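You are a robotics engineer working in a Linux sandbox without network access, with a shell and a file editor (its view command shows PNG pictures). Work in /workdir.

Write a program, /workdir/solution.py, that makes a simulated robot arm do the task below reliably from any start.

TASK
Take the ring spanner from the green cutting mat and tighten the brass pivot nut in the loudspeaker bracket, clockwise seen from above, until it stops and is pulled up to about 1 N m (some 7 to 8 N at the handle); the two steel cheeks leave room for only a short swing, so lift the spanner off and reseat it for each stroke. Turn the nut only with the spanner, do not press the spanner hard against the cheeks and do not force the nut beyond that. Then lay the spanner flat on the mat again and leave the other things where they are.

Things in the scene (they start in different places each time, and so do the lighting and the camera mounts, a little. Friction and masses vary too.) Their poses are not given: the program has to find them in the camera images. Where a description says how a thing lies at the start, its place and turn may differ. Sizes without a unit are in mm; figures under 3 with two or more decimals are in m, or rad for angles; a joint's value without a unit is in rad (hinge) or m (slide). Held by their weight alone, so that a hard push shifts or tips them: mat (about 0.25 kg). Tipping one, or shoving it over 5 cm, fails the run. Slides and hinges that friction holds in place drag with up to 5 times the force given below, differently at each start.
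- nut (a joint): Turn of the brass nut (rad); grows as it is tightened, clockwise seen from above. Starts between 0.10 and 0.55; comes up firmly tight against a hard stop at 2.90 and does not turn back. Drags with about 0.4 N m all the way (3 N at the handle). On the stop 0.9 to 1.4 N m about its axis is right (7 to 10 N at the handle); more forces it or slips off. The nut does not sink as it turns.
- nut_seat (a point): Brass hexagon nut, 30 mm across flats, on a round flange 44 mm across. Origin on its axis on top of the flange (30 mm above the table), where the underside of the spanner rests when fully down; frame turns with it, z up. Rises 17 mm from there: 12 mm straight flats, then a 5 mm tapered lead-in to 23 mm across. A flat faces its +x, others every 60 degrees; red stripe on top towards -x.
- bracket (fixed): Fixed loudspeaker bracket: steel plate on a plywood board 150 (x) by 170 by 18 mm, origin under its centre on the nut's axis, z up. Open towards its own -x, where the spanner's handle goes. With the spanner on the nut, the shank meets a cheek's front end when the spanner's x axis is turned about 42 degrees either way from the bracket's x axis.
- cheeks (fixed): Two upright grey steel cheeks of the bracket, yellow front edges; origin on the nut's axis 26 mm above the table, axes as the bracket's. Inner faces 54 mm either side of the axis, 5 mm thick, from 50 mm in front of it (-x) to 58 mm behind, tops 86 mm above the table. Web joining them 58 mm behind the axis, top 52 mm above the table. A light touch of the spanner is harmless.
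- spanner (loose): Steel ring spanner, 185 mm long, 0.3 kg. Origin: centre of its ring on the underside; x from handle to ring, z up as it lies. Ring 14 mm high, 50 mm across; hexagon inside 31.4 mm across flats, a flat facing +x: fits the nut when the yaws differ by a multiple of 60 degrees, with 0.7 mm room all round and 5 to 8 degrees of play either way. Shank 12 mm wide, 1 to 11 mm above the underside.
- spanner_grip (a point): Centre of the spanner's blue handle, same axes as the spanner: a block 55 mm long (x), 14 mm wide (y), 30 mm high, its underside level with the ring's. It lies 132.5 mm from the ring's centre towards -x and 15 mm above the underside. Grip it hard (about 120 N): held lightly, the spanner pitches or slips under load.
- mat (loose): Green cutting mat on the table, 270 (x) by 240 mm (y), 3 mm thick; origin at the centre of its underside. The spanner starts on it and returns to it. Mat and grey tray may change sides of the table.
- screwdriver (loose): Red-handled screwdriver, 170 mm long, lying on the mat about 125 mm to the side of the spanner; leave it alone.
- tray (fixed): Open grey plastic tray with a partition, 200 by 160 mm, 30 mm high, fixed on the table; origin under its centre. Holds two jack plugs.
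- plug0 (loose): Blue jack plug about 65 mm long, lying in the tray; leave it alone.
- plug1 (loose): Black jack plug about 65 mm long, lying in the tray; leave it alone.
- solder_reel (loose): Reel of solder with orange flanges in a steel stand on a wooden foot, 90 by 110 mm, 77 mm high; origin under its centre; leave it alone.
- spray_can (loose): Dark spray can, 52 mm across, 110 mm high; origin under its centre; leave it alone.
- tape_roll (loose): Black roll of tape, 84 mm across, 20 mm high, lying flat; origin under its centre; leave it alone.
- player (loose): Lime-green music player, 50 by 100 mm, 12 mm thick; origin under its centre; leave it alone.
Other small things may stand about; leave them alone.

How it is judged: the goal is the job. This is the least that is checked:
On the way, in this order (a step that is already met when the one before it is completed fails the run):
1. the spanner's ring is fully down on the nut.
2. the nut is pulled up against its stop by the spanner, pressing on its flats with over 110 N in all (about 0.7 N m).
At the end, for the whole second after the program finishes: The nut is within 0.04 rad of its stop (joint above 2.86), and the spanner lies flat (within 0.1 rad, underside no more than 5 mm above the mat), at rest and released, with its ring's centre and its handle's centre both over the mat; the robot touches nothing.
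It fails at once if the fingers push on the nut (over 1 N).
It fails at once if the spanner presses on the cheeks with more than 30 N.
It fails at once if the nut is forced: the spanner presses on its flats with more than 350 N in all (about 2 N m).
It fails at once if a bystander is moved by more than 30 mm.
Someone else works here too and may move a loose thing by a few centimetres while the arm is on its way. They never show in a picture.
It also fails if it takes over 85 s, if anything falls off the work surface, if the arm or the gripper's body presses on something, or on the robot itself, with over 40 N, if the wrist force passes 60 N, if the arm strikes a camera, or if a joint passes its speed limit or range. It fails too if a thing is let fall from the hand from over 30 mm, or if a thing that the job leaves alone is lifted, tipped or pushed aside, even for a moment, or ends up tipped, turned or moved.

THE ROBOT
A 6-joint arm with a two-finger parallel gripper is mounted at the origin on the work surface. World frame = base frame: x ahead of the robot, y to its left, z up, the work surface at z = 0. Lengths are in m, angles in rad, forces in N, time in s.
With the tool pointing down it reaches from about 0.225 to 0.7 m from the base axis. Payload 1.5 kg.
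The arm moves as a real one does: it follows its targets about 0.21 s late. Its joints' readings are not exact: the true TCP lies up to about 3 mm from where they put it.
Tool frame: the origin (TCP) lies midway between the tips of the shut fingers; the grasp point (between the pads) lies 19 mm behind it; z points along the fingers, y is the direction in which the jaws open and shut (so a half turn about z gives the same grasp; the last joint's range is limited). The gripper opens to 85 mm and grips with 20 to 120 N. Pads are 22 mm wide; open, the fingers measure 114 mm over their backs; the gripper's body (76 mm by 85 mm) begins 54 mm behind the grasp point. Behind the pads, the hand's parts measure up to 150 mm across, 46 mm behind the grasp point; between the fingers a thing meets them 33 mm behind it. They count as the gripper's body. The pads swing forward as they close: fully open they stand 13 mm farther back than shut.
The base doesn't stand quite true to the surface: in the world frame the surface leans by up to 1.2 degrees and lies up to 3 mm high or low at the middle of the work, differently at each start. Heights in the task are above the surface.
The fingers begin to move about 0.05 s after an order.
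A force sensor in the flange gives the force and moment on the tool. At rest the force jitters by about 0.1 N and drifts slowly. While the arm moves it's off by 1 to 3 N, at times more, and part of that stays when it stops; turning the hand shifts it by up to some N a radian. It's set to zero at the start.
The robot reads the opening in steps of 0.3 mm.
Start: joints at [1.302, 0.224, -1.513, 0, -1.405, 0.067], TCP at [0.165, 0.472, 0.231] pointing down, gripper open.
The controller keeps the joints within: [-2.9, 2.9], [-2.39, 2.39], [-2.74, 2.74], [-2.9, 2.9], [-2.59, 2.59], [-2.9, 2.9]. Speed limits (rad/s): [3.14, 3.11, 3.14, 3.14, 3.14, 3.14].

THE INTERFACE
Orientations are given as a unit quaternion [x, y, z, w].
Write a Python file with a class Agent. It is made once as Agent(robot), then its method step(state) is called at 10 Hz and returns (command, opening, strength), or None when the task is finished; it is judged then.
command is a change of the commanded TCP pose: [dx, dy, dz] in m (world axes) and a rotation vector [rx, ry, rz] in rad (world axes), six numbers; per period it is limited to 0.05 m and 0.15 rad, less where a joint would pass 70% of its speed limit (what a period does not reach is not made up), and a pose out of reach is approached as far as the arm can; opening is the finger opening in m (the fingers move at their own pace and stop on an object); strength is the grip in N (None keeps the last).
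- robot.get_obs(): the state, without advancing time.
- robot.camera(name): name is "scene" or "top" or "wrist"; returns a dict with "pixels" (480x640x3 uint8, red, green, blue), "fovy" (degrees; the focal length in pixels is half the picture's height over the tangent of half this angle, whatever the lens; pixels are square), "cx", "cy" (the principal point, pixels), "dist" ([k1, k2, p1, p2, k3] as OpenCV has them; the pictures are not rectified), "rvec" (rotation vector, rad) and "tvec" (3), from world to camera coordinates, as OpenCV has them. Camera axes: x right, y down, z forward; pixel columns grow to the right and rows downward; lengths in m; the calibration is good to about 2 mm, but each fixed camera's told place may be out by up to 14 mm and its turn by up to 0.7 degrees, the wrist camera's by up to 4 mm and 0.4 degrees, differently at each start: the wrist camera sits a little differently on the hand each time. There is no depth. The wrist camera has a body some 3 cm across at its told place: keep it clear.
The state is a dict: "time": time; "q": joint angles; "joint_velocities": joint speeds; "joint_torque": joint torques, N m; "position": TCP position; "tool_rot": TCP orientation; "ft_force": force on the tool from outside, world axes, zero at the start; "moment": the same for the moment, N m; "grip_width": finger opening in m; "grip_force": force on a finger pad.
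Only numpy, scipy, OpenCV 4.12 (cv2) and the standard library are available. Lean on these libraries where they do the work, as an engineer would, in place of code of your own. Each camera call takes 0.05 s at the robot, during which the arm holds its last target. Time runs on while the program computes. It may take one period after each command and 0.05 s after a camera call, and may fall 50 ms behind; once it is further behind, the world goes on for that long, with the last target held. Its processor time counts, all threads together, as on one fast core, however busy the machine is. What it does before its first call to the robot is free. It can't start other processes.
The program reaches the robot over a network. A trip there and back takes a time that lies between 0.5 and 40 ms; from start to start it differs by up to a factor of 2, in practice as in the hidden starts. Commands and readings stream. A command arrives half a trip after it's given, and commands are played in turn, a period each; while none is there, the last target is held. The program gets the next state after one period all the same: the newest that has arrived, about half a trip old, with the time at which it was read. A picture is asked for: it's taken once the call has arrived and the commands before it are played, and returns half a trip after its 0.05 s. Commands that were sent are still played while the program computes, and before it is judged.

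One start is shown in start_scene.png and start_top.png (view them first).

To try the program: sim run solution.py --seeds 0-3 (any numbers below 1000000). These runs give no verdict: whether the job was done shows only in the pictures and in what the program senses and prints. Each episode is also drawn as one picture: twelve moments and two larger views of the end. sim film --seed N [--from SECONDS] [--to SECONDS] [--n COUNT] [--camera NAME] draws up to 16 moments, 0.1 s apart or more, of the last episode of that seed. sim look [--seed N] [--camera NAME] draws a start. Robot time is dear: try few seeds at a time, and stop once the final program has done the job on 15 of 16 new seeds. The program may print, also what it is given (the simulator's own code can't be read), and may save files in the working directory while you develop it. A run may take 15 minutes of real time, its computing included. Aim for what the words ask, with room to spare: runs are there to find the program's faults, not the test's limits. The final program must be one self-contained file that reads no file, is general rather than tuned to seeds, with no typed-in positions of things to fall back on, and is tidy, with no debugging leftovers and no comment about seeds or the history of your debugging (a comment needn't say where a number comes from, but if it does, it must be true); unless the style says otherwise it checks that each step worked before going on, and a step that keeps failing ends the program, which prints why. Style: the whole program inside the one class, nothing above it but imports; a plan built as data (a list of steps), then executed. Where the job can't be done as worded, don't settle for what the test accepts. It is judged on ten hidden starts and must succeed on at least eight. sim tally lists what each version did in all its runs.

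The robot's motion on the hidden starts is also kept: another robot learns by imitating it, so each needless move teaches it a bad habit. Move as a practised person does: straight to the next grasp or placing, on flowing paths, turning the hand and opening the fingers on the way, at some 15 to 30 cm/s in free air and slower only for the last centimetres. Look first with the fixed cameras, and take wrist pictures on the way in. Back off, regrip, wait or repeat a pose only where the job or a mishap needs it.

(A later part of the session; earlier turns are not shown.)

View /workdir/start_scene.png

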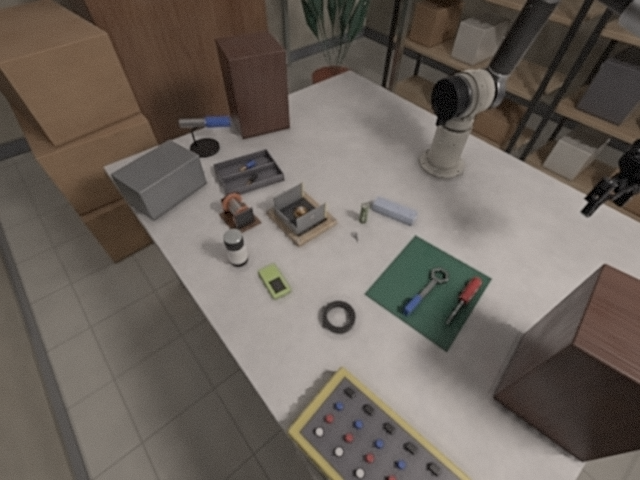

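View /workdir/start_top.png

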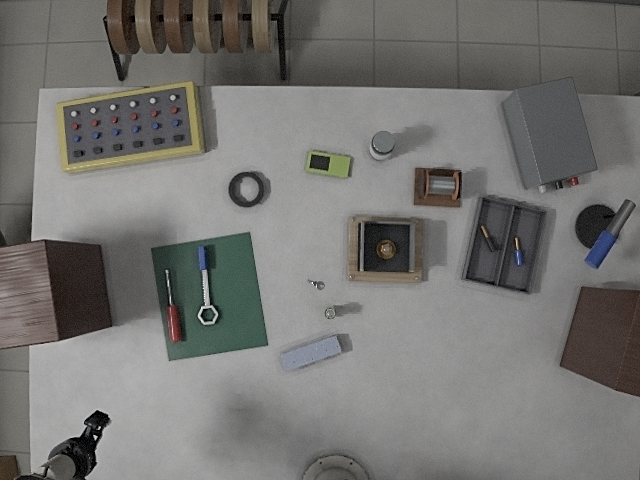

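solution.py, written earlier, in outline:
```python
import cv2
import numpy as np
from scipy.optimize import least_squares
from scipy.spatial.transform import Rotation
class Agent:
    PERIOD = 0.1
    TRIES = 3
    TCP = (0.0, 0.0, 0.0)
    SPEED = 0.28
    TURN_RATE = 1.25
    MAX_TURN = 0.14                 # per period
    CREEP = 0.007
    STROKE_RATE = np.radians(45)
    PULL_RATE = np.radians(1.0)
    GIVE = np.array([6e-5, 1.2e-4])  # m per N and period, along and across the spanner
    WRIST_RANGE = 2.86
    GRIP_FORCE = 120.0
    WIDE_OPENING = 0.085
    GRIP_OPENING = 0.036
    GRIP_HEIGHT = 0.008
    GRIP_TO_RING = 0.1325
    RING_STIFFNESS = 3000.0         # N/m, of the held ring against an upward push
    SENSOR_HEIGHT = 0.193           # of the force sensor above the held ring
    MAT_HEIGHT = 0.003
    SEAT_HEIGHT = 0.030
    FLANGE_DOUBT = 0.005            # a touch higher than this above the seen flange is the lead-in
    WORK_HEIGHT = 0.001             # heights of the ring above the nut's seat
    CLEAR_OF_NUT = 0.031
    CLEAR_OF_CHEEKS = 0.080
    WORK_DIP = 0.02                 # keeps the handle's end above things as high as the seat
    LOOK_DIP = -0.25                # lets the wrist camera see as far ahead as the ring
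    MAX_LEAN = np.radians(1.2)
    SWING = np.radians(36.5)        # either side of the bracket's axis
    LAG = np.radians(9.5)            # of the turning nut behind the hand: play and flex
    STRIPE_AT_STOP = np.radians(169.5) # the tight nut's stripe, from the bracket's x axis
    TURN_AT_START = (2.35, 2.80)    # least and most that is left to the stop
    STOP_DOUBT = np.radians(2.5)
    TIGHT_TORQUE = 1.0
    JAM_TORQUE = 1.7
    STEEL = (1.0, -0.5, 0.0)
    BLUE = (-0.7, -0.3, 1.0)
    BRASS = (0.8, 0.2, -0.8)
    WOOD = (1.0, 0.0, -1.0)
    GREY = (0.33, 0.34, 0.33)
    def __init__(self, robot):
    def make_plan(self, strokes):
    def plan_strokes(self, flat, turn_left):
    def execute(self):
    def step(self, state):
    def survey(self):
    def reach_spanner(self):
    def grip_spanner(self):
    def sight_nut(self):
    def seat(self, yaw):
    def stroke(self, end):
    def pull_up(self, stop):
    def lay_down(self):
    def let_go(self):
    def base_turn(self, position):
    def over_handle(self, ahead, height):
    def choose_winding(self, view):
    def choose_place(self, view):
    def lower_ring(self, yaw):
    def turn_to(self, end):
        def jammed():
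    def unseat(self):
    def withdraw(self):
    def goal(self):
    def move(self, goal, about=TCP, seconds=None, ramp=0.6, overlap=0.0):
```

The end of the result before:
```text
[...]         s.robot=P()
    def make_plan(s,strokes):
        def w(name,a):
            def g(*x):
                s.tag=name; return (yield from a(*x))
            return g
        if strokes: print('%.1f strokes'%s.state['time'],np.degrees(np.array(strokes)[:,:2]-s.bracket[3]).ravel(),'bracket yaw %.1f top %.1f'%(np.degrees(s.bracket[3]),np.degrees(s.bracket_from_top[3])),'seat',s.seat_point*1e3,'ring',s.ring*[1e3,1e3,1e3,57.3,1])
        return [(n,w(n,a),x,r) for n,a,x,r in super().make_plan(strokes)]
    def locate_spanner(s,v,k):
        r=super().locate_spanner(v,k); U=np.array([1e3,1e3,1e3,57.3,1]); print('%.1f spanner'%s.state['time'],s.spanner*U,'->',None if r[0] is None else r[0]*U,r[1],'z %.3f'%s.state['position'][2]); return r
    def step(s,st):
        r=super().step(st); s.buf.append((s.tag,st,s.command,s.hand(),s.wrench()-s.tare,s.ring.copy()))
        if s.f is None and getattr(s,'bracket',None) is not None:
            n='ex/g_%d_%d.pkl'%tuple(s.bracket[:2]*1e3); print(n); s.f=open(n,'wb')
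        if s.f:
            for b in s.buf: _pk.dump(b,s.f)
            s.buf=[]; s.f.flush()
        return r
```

```bash
cd /workdir && sed -n 318,625p solution.py; cat wb.py top_dev.py
```

```text
        # The ring's touch is soft and the handle's hard: dip so that the ring lands first on any lean.
        place[4] = 0.005 + 2 * self.MAX_LEAN * abs(np.sin((place[3] - self.spanner[3]) / 2))
        self.move(place + [0, 0, 0.11, 0, 0], about=self.ring[:3], overlap=0.3)
        self.move(place + [0, 0, 0.005, 0, 0], about=self.ring[:3], seconds=1.1, overlap=0.5)
        yield from self.wait(left=0.4)
        unloaded = []
        for _ in range(4):
            unloaded.append(self.wrench())
            yield
        self.tare = np.mean(unloaded, axis=0)
        self.move(self.goal() - [0, 0, 0.02, 0, 0], seconds=0.02 / self.CREEP, ramp=self.PERIOD)
        if not (yield from self.wait(after=0.3, unless=lambda: self.ring_force()[2] > 2.5)):
            return "the spanner did not meet the mat"
        self.queue = []
        self.spanner = np.array([*place[:4], 0])
        return None

    def let_go(self):
        """Ease the fingers open, rise, and check that the spanner stayed."""
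        for opening in (0.013, 0.016, self.GRIP_OPENING, self.GRIP_OPENING):
            self.opening = opening
            yield
        self.move(self.goal() + [0, 0, 0.09, 0, 0], ramp=0.4)
        yield from self.wait(after=0.2)
        seen, _ = self.locate_spanner(self.wrist_view(), True)
        if seen is None or np.linalg.norm(seen[:2] - self.spanner[:2]) > 0.02:
            return "the spanner does not lie where it was put"
        return None

    # ---------------------------------------------------------- parts of steps

    def base_turn(self, position):
        """The first joint's angle with the TCP at a position; the last joint's is this less the yaw."""
        return np.arctan2(position[1], position[0]) + np.arcsin(self.arm_offset / np.hypot(*position[:2]))

    def over_handle(self, ahead, height):
        """The hand's pose over the lying spanner, as well aligned as the last joint's range allows."""
        pose = self.shifted(self.spanner, (ahead - self.GRIP_TO_RING, 0, height))
        middle = self.base_turn(pose)
        pose[3] = np.clip(pose[3], middle - self.WRIST_RANGE, middle + self.WRIST_RANGE)
        return pose

    def choose_winding(self, view):
        """The spanner's yaw, counted the way round that the hand is to turn to it.

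        If the wrist cannot quite reach it, the grip swings the ring a little: that must be into
        free room, so the other way round is taken if something lies close on that side.
        """
        grip = self.shifted(self.spanner, (-self.GRIP_TO_RING, 0, 0))
        middle = self.base_turn(grip)
        turn = self.wrap(grip[3] - middle)
        if abs(turn) > self.WRIST_RANGE:
            cell = 0.002
            plan, corner = self.plan_view(view, grip, self.MAT_HEIGHT + 0.011, 0.3, cell)
            bare, whole = self.mat_area(plan)
            things = (cv2.erode(whole, np.ones((5, 5))) > 0) & ~bare
            spots = corner + np.argwhere(things)[:, ::-1] * cell
            local = (spots - grip[:2]) @ self.matrix(grip)[:2, :2]
            swing = np.sign(turn) * self.WRIST_RANGE - turn
            ring = self.GRIP_TO_RING * np.array([np.cos(swing), np.sin(swing)])
            in_the_way = (np.abs(local[:, 1]) > 0.034) & (np.linalg.norm(local - ring, axis=1) < 0.04)
            if in_the_way.sum() > 5:
                turn -= np.sign(turn) * 2 * np.pi
        return middle + turn

    def choose_place(self, view):
        """The pose on the mat where the spanner has most room, near the hand's place and yaw.

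        If no room shows, it goes back where it lay, end for end if that is the shorter turn.
        """
        middle = self.shifted(self.spanner, (-self.GRIP_TO_RING / 2, 0, 0))
        middle[3] = self.goal()[3] + self.wrap(2 * (middle[3] - self.goal()[3])) / 2
        best, best_score = self.shifted(middle, (self.GRIP_TO_RING / 2, 0, 0)), -np.inf

        cell = 0.003
        top_error = self.bracket_from_top[:2] - self.bracket[:2]
        plan, corner = self.plan_view(view, self.spanner, self.MAT_HEIGHT, 0.33, cell)
        bare = self.mat_area(plan)[0]
        room = cv2.distanceTransform(bare.astype(np.uint8), cv2.DIST_L2, 5) * cell
        rings = np.argwhere(room > 0.04)[::3, ::-1]
        if len(rings) == 0:
            return best
        places = corner + rings * cell - top_error
        detour = np.linalg.norm(places - self.seat_point[:2], axis=1)
        for turn in np.radians(np.arange(-50, 51, 10)):
            yaw = self.goal()[3] + turn
            spine = np.linspace(0, -self.GRIP_TO_RING, 6)[:, None] * [np.cos(yaw), np.sin(yaw)]
            least = self.sample(room, rings[:, None] + spine / cell).min(axis=1)
            score = np.where(least > 0.04, np.minimum(least, 0.06) - 0.03 * detour - 0.01 * abs(turn), -np.inf)
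            if score.max() > best_score:
                best, best_score = np.array([*places[score.argmax()], self.spanner[2], yaw, 0]), score.max()
        return best

    def lower_ring(self, yaw):
        """Lower the ring over the nut, giving way sideways to the lead-in. Returns what went wrong.

        The first time, the flange is felt for; after that its height is known.
        """
        height, speed, unloaded = self.CLEAR_OF_NUT, 0.0, [self.wrench()]
        for _ in range(50):
            above = self.ring_position()[2] - self.seat_point[2]
            if above > 0.021:
                unloaded.append(self.wrench())
            self.tare = np.mean(unloaded[-6:], axis=0)
            force = self.ring_force()
            above += max(force[2], 0) / self.RING_STIFFNESS
            down = above < self.FLANGE_DOUBT
            if down and not self.seat_felt and force[2] > 3:
                self.seat_point[2] += above
                self.seat_felt = True
                self.move_ring(self.WORK_HEIGHT, yaw, seconds=0.2)
                return None
            if self.seat_felt and above < self.WORK_HEIGHT + 0.002:
                return None
            if above < -0.012 or force[2] > 20:
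                break
            if not down:
                give = np.sign(force[:2]) * np.clip(np.abs(force[:2]) - 2, 0, 8) * self.GIVE
                self.seat_point[:2] += self.hand()[:2, :2] @ give
            limit = np.interp(height, (0.002, 0.007, 0.019, 0.025), (self.CREEP, 0.018, 0.018, 0.04))
            speed = min(speed + 0.015, limit * np.clip((6 - force[2]) / 4, -1, 1))
            height = max(height - speed * self.PERIOD, self.WORK_HEIGHT if self.seat_felt else -np.inf)
            self.move_ring(height, yaw, seconds=self.PERIOD)
            yield
        return f"the ring did not settle on the flange ({1000 * above:+.0f} mm, {force[2]:.0f} N)"

    def turn_to(self, end):
        """Swing the seated spanner to a yaw. Returns what went wrong, if anything, and the nut's drag."""
        torques = []

        def jammed():
            torques.append(self.torque())
            return torques[-1] > self.JAM_TORQUE

        sweep = abs(self.goal()[3] + self.ring[3] - end)
        self.move_ring(self.WORK_HEIGHT, end, seconds=sweep / self.STROKE_RATE + 0.6, overlap=0.1)
        if (yield from self.wait(after=0.3, unless=jammed)):
            yield from self.withdraw()
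            return f"the spanner met {torques[-1]:.1f} N m before the end of its swing", None
        drag = np.median(torques[-6:])
        if drag < 0.2 and sweep > 2 * self.LAG:
            yield from self.withdraw()
            return "the ring turned without the nut", None
        return None, drag

    def unseat(self):
        """Turn back until the ring is slack, and lift it off the nut."""
        yaw = self.spanner_yaw() + 0.75 * self.LAG
        self.move_ring(self.WORK_HEIGHT, yaw, seconds=0.4)
        self.move_ring(self.CLEAR_OF_NUT, yaw, seconds=0.7, overlap=0.2)

    def withdraw(self):
        """After a mishap: stop, take the load off the ring and lift it out of the bracket."""
        self.halt()
        if self.torque() > 0.3:
            self.unseat()
        self.move(self.at_height(0.15), about=self.ring[:3], overlap=0.1)
        yield from self.wait(left=0.2)

    # ------------------------------------------------------------------ motion

    def goal(self):
        """The hand's pose once all queued motion is played."""
        return sum(self.queue, self.command)

    def move(self, goal, about=TCP, seconds=None, ramp=0.6, overlap=0.0):
        """Queue a straight move of the hand's point `about`, blended into the end of the last move."""
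        start = self.shifted(self.goal(), about)
        change = goal - start
        if seconds is None:
            seconds = ramp + max(np.linalg.norm(change[:3]) / self.SPEED,
                                 np.linalg.norm(change[3:]) / self.TURN_RATE, 0.1)
        count = max(round(seconds / self.PERIOD), 1)
        times = (np.arange(count) + 0.5) * self.PERIOD
        ramp = min(ramp, seconds / 2)
        speeds = np.sin(np.pi / 2 * np.minimum(np.minimum(times, times[::-1]) / ramp, 1)) ** 1.5
        progress = np.append(0, np.cumsum(speeds)) / speeds.sum()
        path = [self.shifted(start + part * change, np.negative(about)) for part in progress]
        first = max(len(self.queue) - round(overlap / self.PERIOD), 0)
        self.queue += [np.zeros(5)] * (first + count - len(self.queue))
        for index, delta in enumerate(np.diff(path, axis=0), first):
            self.queue[index] = self.queue[index] + delta

    def move_ring(self, height, yaw, **timing):
        """Queue a move of the ring to a height on the nut's axis, with the spanner at a yaw."""
        goal = np.array([*self.seat_point[:2], self.seat_point[2] + height, yaw - self.ring[3], self.WORK_DIP])
        # On the lead-in the ring's far wall slides but its near wall wedges, so it enters set back.
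        setback = np.interp(height, (0.003, 0.008), (0, 0.0012))
        self.move(self.shifted(goal, (-setback, 0, 0)), about=self.ring[:3], **timing)

    def at_height(self, height):
        """The ring's pose straight above or below where it is going."""
        pose = self.shifted(self.goal(), self.ring[:3])
        pose[2] = height
        return pose

    def halt(self):
        """Drop the queued motion and take the command back to where the hand is."""
        back = self.hand_pose() - self.command
        self.queue = [back / 2, back / 2]

    def wait(self, left=0.0, after=0.0, unless=lambda: False):
        """Play the queue until `left` seconds remain, then `after` more. True if `unless` cut it short."""
        for _ in range(max(len(self.queue) - round(left / self.PERIOD), 0) + round(after / self.PERIOD)):
            yield
            if unless():
                return True
        return False

    # ----------------------------------------------------------------- sensing

    def hand(self):
        """The measured transform of the hand's frame."""
        transform = np.eye(4)
        transform[:3, :3] = Rotation.from_quat(self.state["tool_rot"]).as_matrix() * [1, -1, -1]
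        transform[:3, 3] = self.state["position"]
        return transform

    def hand_pose(self):
        """The measured pose of the hand, its yaw counted as the command's is."""
        hand = self.hand()
        near = 0 if self.command is None else self.command[3]
        yaw = near + self.wrap(np.arctan2(hand[1, 0], hand[0, 0]) - near)
        return np.array([*hand[:3, 3], yaw, -np.arcsin(hand[2, 0])])

    def spanner_yaw(self):
        return self.hand_pose()[3] + self.ring[3]

    def in_line(self):
        """Whether the ring has caught up with its command over the nut."""
        return (np.linalg.norm(self.ring_position()[:2] - self.seat_point[:2]) < 0.003
                and abs(self.hand_pose()[3] - self.command[3]) < 0.06)

    def ring_position(self):
        return (self.hand() @ [*self.ring[:3], 1])[:3]

    def holding(self):
        return 0.007 < self.state["grip_width"] < 0.017 and self.state["grip_force"] > 0.5 * self.GRIP_FORCE

    def wrench(self):
        """Force and moment at the flange, along the hand's axes."""
        return (np.array([self.state["ft_force"], self.state["moment"]]) @ self.hand()[:3, :3]).ravel()

    def ring_force(self):
        """The force on the ring. Its side part is taken from the roll moment, which drifts less."""
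        load = self.wrench() - self.tare
        return np.array([load[0], load[3] / self.SENSOR_HEIGHT, load[2]])

    def torque(self):
        """The clockwise torque on the nut."""
        return (self.wrench() - self.tare)[5] - self.ring[0] * self.ring_force()[1]

    def top_view(self):
        """The top camera's picture, white-balanced on the table, which fills most of it."""
        view = self.as_view(self.robot.camera("top"))
        table = np.median(view["pixels"][::8, ::8], axis=(0, 1))
        return dict(view, pixels=cv2.transform(view["pixels"], np.diag(table.mean() / table)))

    def wrist_view(self):
        """The wrist camera's picture, with the error of its mount taken out."""
        view = self.as_view(self.robot.camera("wrist"))
        return dict(view, T=self.mount_fix @ view["T"])

    # ---------------------------------------------------------------- geometry

    @staticmethod
    def matrix(pose):
        transform = np.eye(4)
        transform[:3, :3] = cv2.Rodrigues(np.array([0.0, 0, pose[3]]))[0] @ cv2.Rodrigues(np.array([0.0, pose[4], 0]))[0]
        transform[:3, 3] = pose[:3]
        return transform

    @classmethod
    def shifted(cls, pose, offset):
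        """The pose moved by an offset (x, y, z) along its own axes."""
        return np.append((cls.matrix(pose) @ [*offset, 1])[:3], pose[3:])

    @staticmethod
    def wrap(angle):
        return (angle + np.pi) % (2 * np.pi) - np.pi

    # ------------------------------------------------------------------ vision

    @staticmethod
    def as_view(shot):
        """A picture with its lens and its world-to-camera transform."""
        focal = shot["pixels"].shape[0] / 2 / np.tan(np.radians(shot["fovy"]) / 2)
        transform = np.eye(4)
        transform[:3, :3] = Rotation.from_rotvec(shot["rvec"]).as_matrix()
        transform[:3, 3] = shot["tvec"]
        return {"pixels": shot["pixels"], "dist": np.asarray(shot["dist"], float), "T": transform,
                "K": np.array([[focal, 0, shot["cx"]], [0, focal, shot["cy"]], [0, 0, 1]])}

    @classmethod
    def project(cls, view, pose, points):
        transform = view["T"] @ cls.matrix(pose)
        rvec = cv2.Rodrigues(transform[:3, :3])[0]
        return cv2.projectPoints(points, rvec, transform[:3, 3], view["K"], view["dist"])[0][:, 0]

    @staticmethod
    def plan_view(view, centre, height, half, cell):
        """The picture laid on a level square (columns along x, rows along y), and its corner."""
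        corner = np.asarray(centre[:2]) - half
        to_camera = view["T"][:3] @ [[cell, 0, corner[0]], [0, cell, corner[1]], [0, 0, height], [0, 0, 1]]
        size = (int(2 * half / cell),) * 2
        maps = cv2.initUndistortRectifyMap(view["K"], view["dist"], np.linalg.inv(to_camera),
                                           np.eye(3), size, cv2.CV_32FC1)
        return cv2.remap(view["pixels"], *maps, cv2.INTER_LINEAR).astype(np.float32), corner
from solution import Agent
def tv(c):
    class R:
        def camera(s,n): return c
    return Agent(R()).top_view()
import pickle,glob,cv2,numpy as np,time
from scipy.spatial.transform import Rotation as R
fs=sorted(glob.glob('data/p*.pkl'),key=lambda f:int(f.split('/p')[1].split('_')[0]))
D=[pickle.load(open(f,'rb')) for f in fs]
def K(c):
    f=240/np.tan(np.radians(c['fovy'])/2); return np.array([[f,0,c['cx']],[0,f,c['cy']],[0,0,1]])
def ortho(c,cen,half,res,z):
    u=np.arange(-half,half,res); X,Y=np.meshgrid(cen[0]+u,cen[1]+u,indexing='ij')
    P=np.stack([X,Y,0*X+z],-1).reshape(-1,3)@R.from_rotvec(c['rvec']).as_matrix().T+c['tvec']
    p=P[:,:2]/P[:,2:]; p=p*(1+c['dist'][0]*(p**2).sum(1,keepdims=True)); k=K(c)
    m=(p*k[0,0]+k[:2,2]).reshape(len(u),len(u),2).astype(np.float32)
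    return cv2.remap(c['pixels'],m,None,cv2.INTER_CUBIC)
if __name__=='__main__':
  out=[]
  for d in D:
    o=ortho(d['top'],(0.5,0),0.45,0.002,0.03).astype(np.float32)
    r,g,b=o.transpose(2,0,1); w=(r-b)/(r+g+b+30)
    u=np.arange(-25,26)*2; rr=np.hypot(*np.meshgrid(u,u)); a=(rr<18)*1.; an=((rr>28)&(rr<44))*1.
    s=cv2.filter2D(w,-1,a/a.sum())-2*cv2.filter2D(abs(w),-1,an/an.sum())
    i=np.unravel_index(s.argmax(),s.shape); c=np.array([0.05,-0.45])+np.array(i)*0.002
    s2=s.copy(); cv2.circle(s2,i[::-1],15,-1,-1)
    print(c,s.max(),s2.max())
    out.append(ortho(d['top'],c,0.12,0.0006,0.03)[::-1,::-1,::-1][:400,:400])
  cv2.imwrite('pics/a.png',np.vstack([np.hstack(out[i*4:i*4+4]) for i in range(4)]))
```

```bash
cd /workdir && cat > wb2.py <<'E'
from solution import Agent
from top_dev import D
import numpy as np, cv2
a=Agent(None); np.set_printoptions(precision=3,suppress=True)
def sc(v):
    cell=.003
    plan, corner = a.plan_view(v, (0.5, 0), .03, 0.4, cell)
    warmth = (plan[..., 0] - plan[..., 2]) / (plan.sum(axis=2) + 30)
    radius = np.hypot(*np.mgrid[-30:31, -30:31]) * cell
    def rm(image, inner, outer):
        ring = (radius >= inner) & (radius < outer)
        return cv2.filter2D(image, -1, ring / ring.sum())
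    A,B,C=rm(warmth, 0, 0.019), 3 * rm(warmth, 0.066, 0.082), rm(np.abs(warmth), 0.028, 0.044)
    s=np.minimum(A,B)-2*C; _,b,_,w=cv2.minMaxLoc(s); s2=s.copy(); cv2.circle(s2,w,10,-1,-1); i=w[::-1]
    return np.array([b,s2.max(),A[i],B[i],C[i],rm(warmth,.028,.044)[i]])
for d in D:
    v=a.as_view(d['top']); p=v['pixels']
    t1=np.median(p[::8,::8],axis=(0,1)); t2=np.median(a.plan_view(v,(.5,0),0,.3,.01)[0],axis=(0,1))
    f=lambda t: dict(v,pixels=cv2.transform(p,np.diag(t.mean()/t)))
    print(t1,t2,sc(v),sc(f(t1))[:2],sc(f(t2)))
cv2.imwrite('pics/b.png',np.vstack([np.hstack([cv2.resize(d['top']['pixels'][...,::-1],(400,300)) for d in D[i:i+4]]) for i in range(0,16,4)]))
E
python3 wb2.py
```

View /workdir/pics/b.png

```text
[110. 108. 106.] [132.  131.5 131. ] [ 0.081  0.049  0.14   0.149  0.029 -0.029] [0.042 0.027] [ 0.081  0.048  0.139  0.149  0.029 -0.029]
[120. 118. 114.] [135. 135. 130.] [ 0.103  0.039  0.136  0.163  0.017 -0.016] [0.059 0.035] [ 0.073  0.043  0.127  0.131  0.027 -0.027]
[121. 120. 114.] [143. 143. 142.] [ 0.09   0.05   0.137  0.161  0.024 -0.024] [0.033 0.013] [ 0.09   0.052  0.137  0.16   0.024 -0.024]
[121. 118. 114.] [145. 144. 139.] [ 0.107  0.054  0.135  0.157  0.014 -0.013] [0.046 0.041] [ 0.07   0.058  0.123  0.122  0.026 -0.026]
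[110. 109. 104.] [136. 137. 135.] [ 0.102  0.051  0.142  0.167  0.02  -0.019] [0.057 0.004] [ 0.101  0.049  0.141  0.162  0.02  -0.019]
[111.5 108.  104. ] [145. 142. 141.] [ 0.116  0.049  0.141  0.171  0.013 -0.012] [0.047 0.016] [ 0.088  0.047  0.133  0.147  0.022 -0.022]
[103. 103.  95.] [134. 135. 129.] [ 0.106  0.048  0.141  0.153  0.018 -0.017] [0.011 0.01 ] [ 0.073  0.043  0.129  0.124  0.025 -0.023]
[124. 122. 118.] [140. 138. 136.] [ 0.092  0.039  0.136  0.181  0.022 -0.022] [0.053 0.02 ] [ 0.063  0.032  0.128  0.156  0.032 -0.032]
[115. 112. 105.] [141. 139. 132.] [ 0.101  0.046  0.136  0.177  0.017 -0.017] [0.022 0.022] [ 0.05   0.045  0.119  0.126  0.035 -0.035]
[110. 109. 105.] [127. 126. 126.] [ 0.092  0.036  0.1    0.14   0.004 -0.003] [0.055 0.001] [ 0.092  0.033  0.1    0.135  0.004 -0.003]
[114. 113. 104.] [155. 154. 149.] [ 0.111  0.05   0.138  0.165  0.014 -0.014] [ 0.013 -0.005] [ 0.076  0.045  0.127  0.137  0.026 -0.025]
[107. 105.  99.] [125. 123. 120.] [ 0.114  0.048  0.125  0.157  0.006 -0.004] [0.04  0.017] [ 0.084  0.041  0.114  0.123  0.015 -0.015]
[125. 125. 122.] [142. 143. 141.] [ 0.097  0.042  0.134  0.163  0.018 -0.018] [0.08  0.036] [ 0.096  0.043  0.133  0.157  0.018 -0.018]
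[110.  109.5 107. ] [131. 131. 131.] [ 0.089  0.035  0.108  0.14   0.009 -0.009] [0.065 0.013] [ 0.089  0.035  0.108  0.14   0.009 -0.009]
[125. 124. 120.] [145. 145. 143.] [ 0.106  0.028  0.114  0.14   0.004 -0.003] [0.072 0.012] [ 0.095  0.029  0.111  0.128  0.008 -0.007]
[115. 114. 112.] [129. 128. 128.] [ 0.112  0.042  0.142  0.142  0.015 -0.014] [0.076 0.025] [ 0.109  0.038  0.14   0.139  0.015 -0.014]
```

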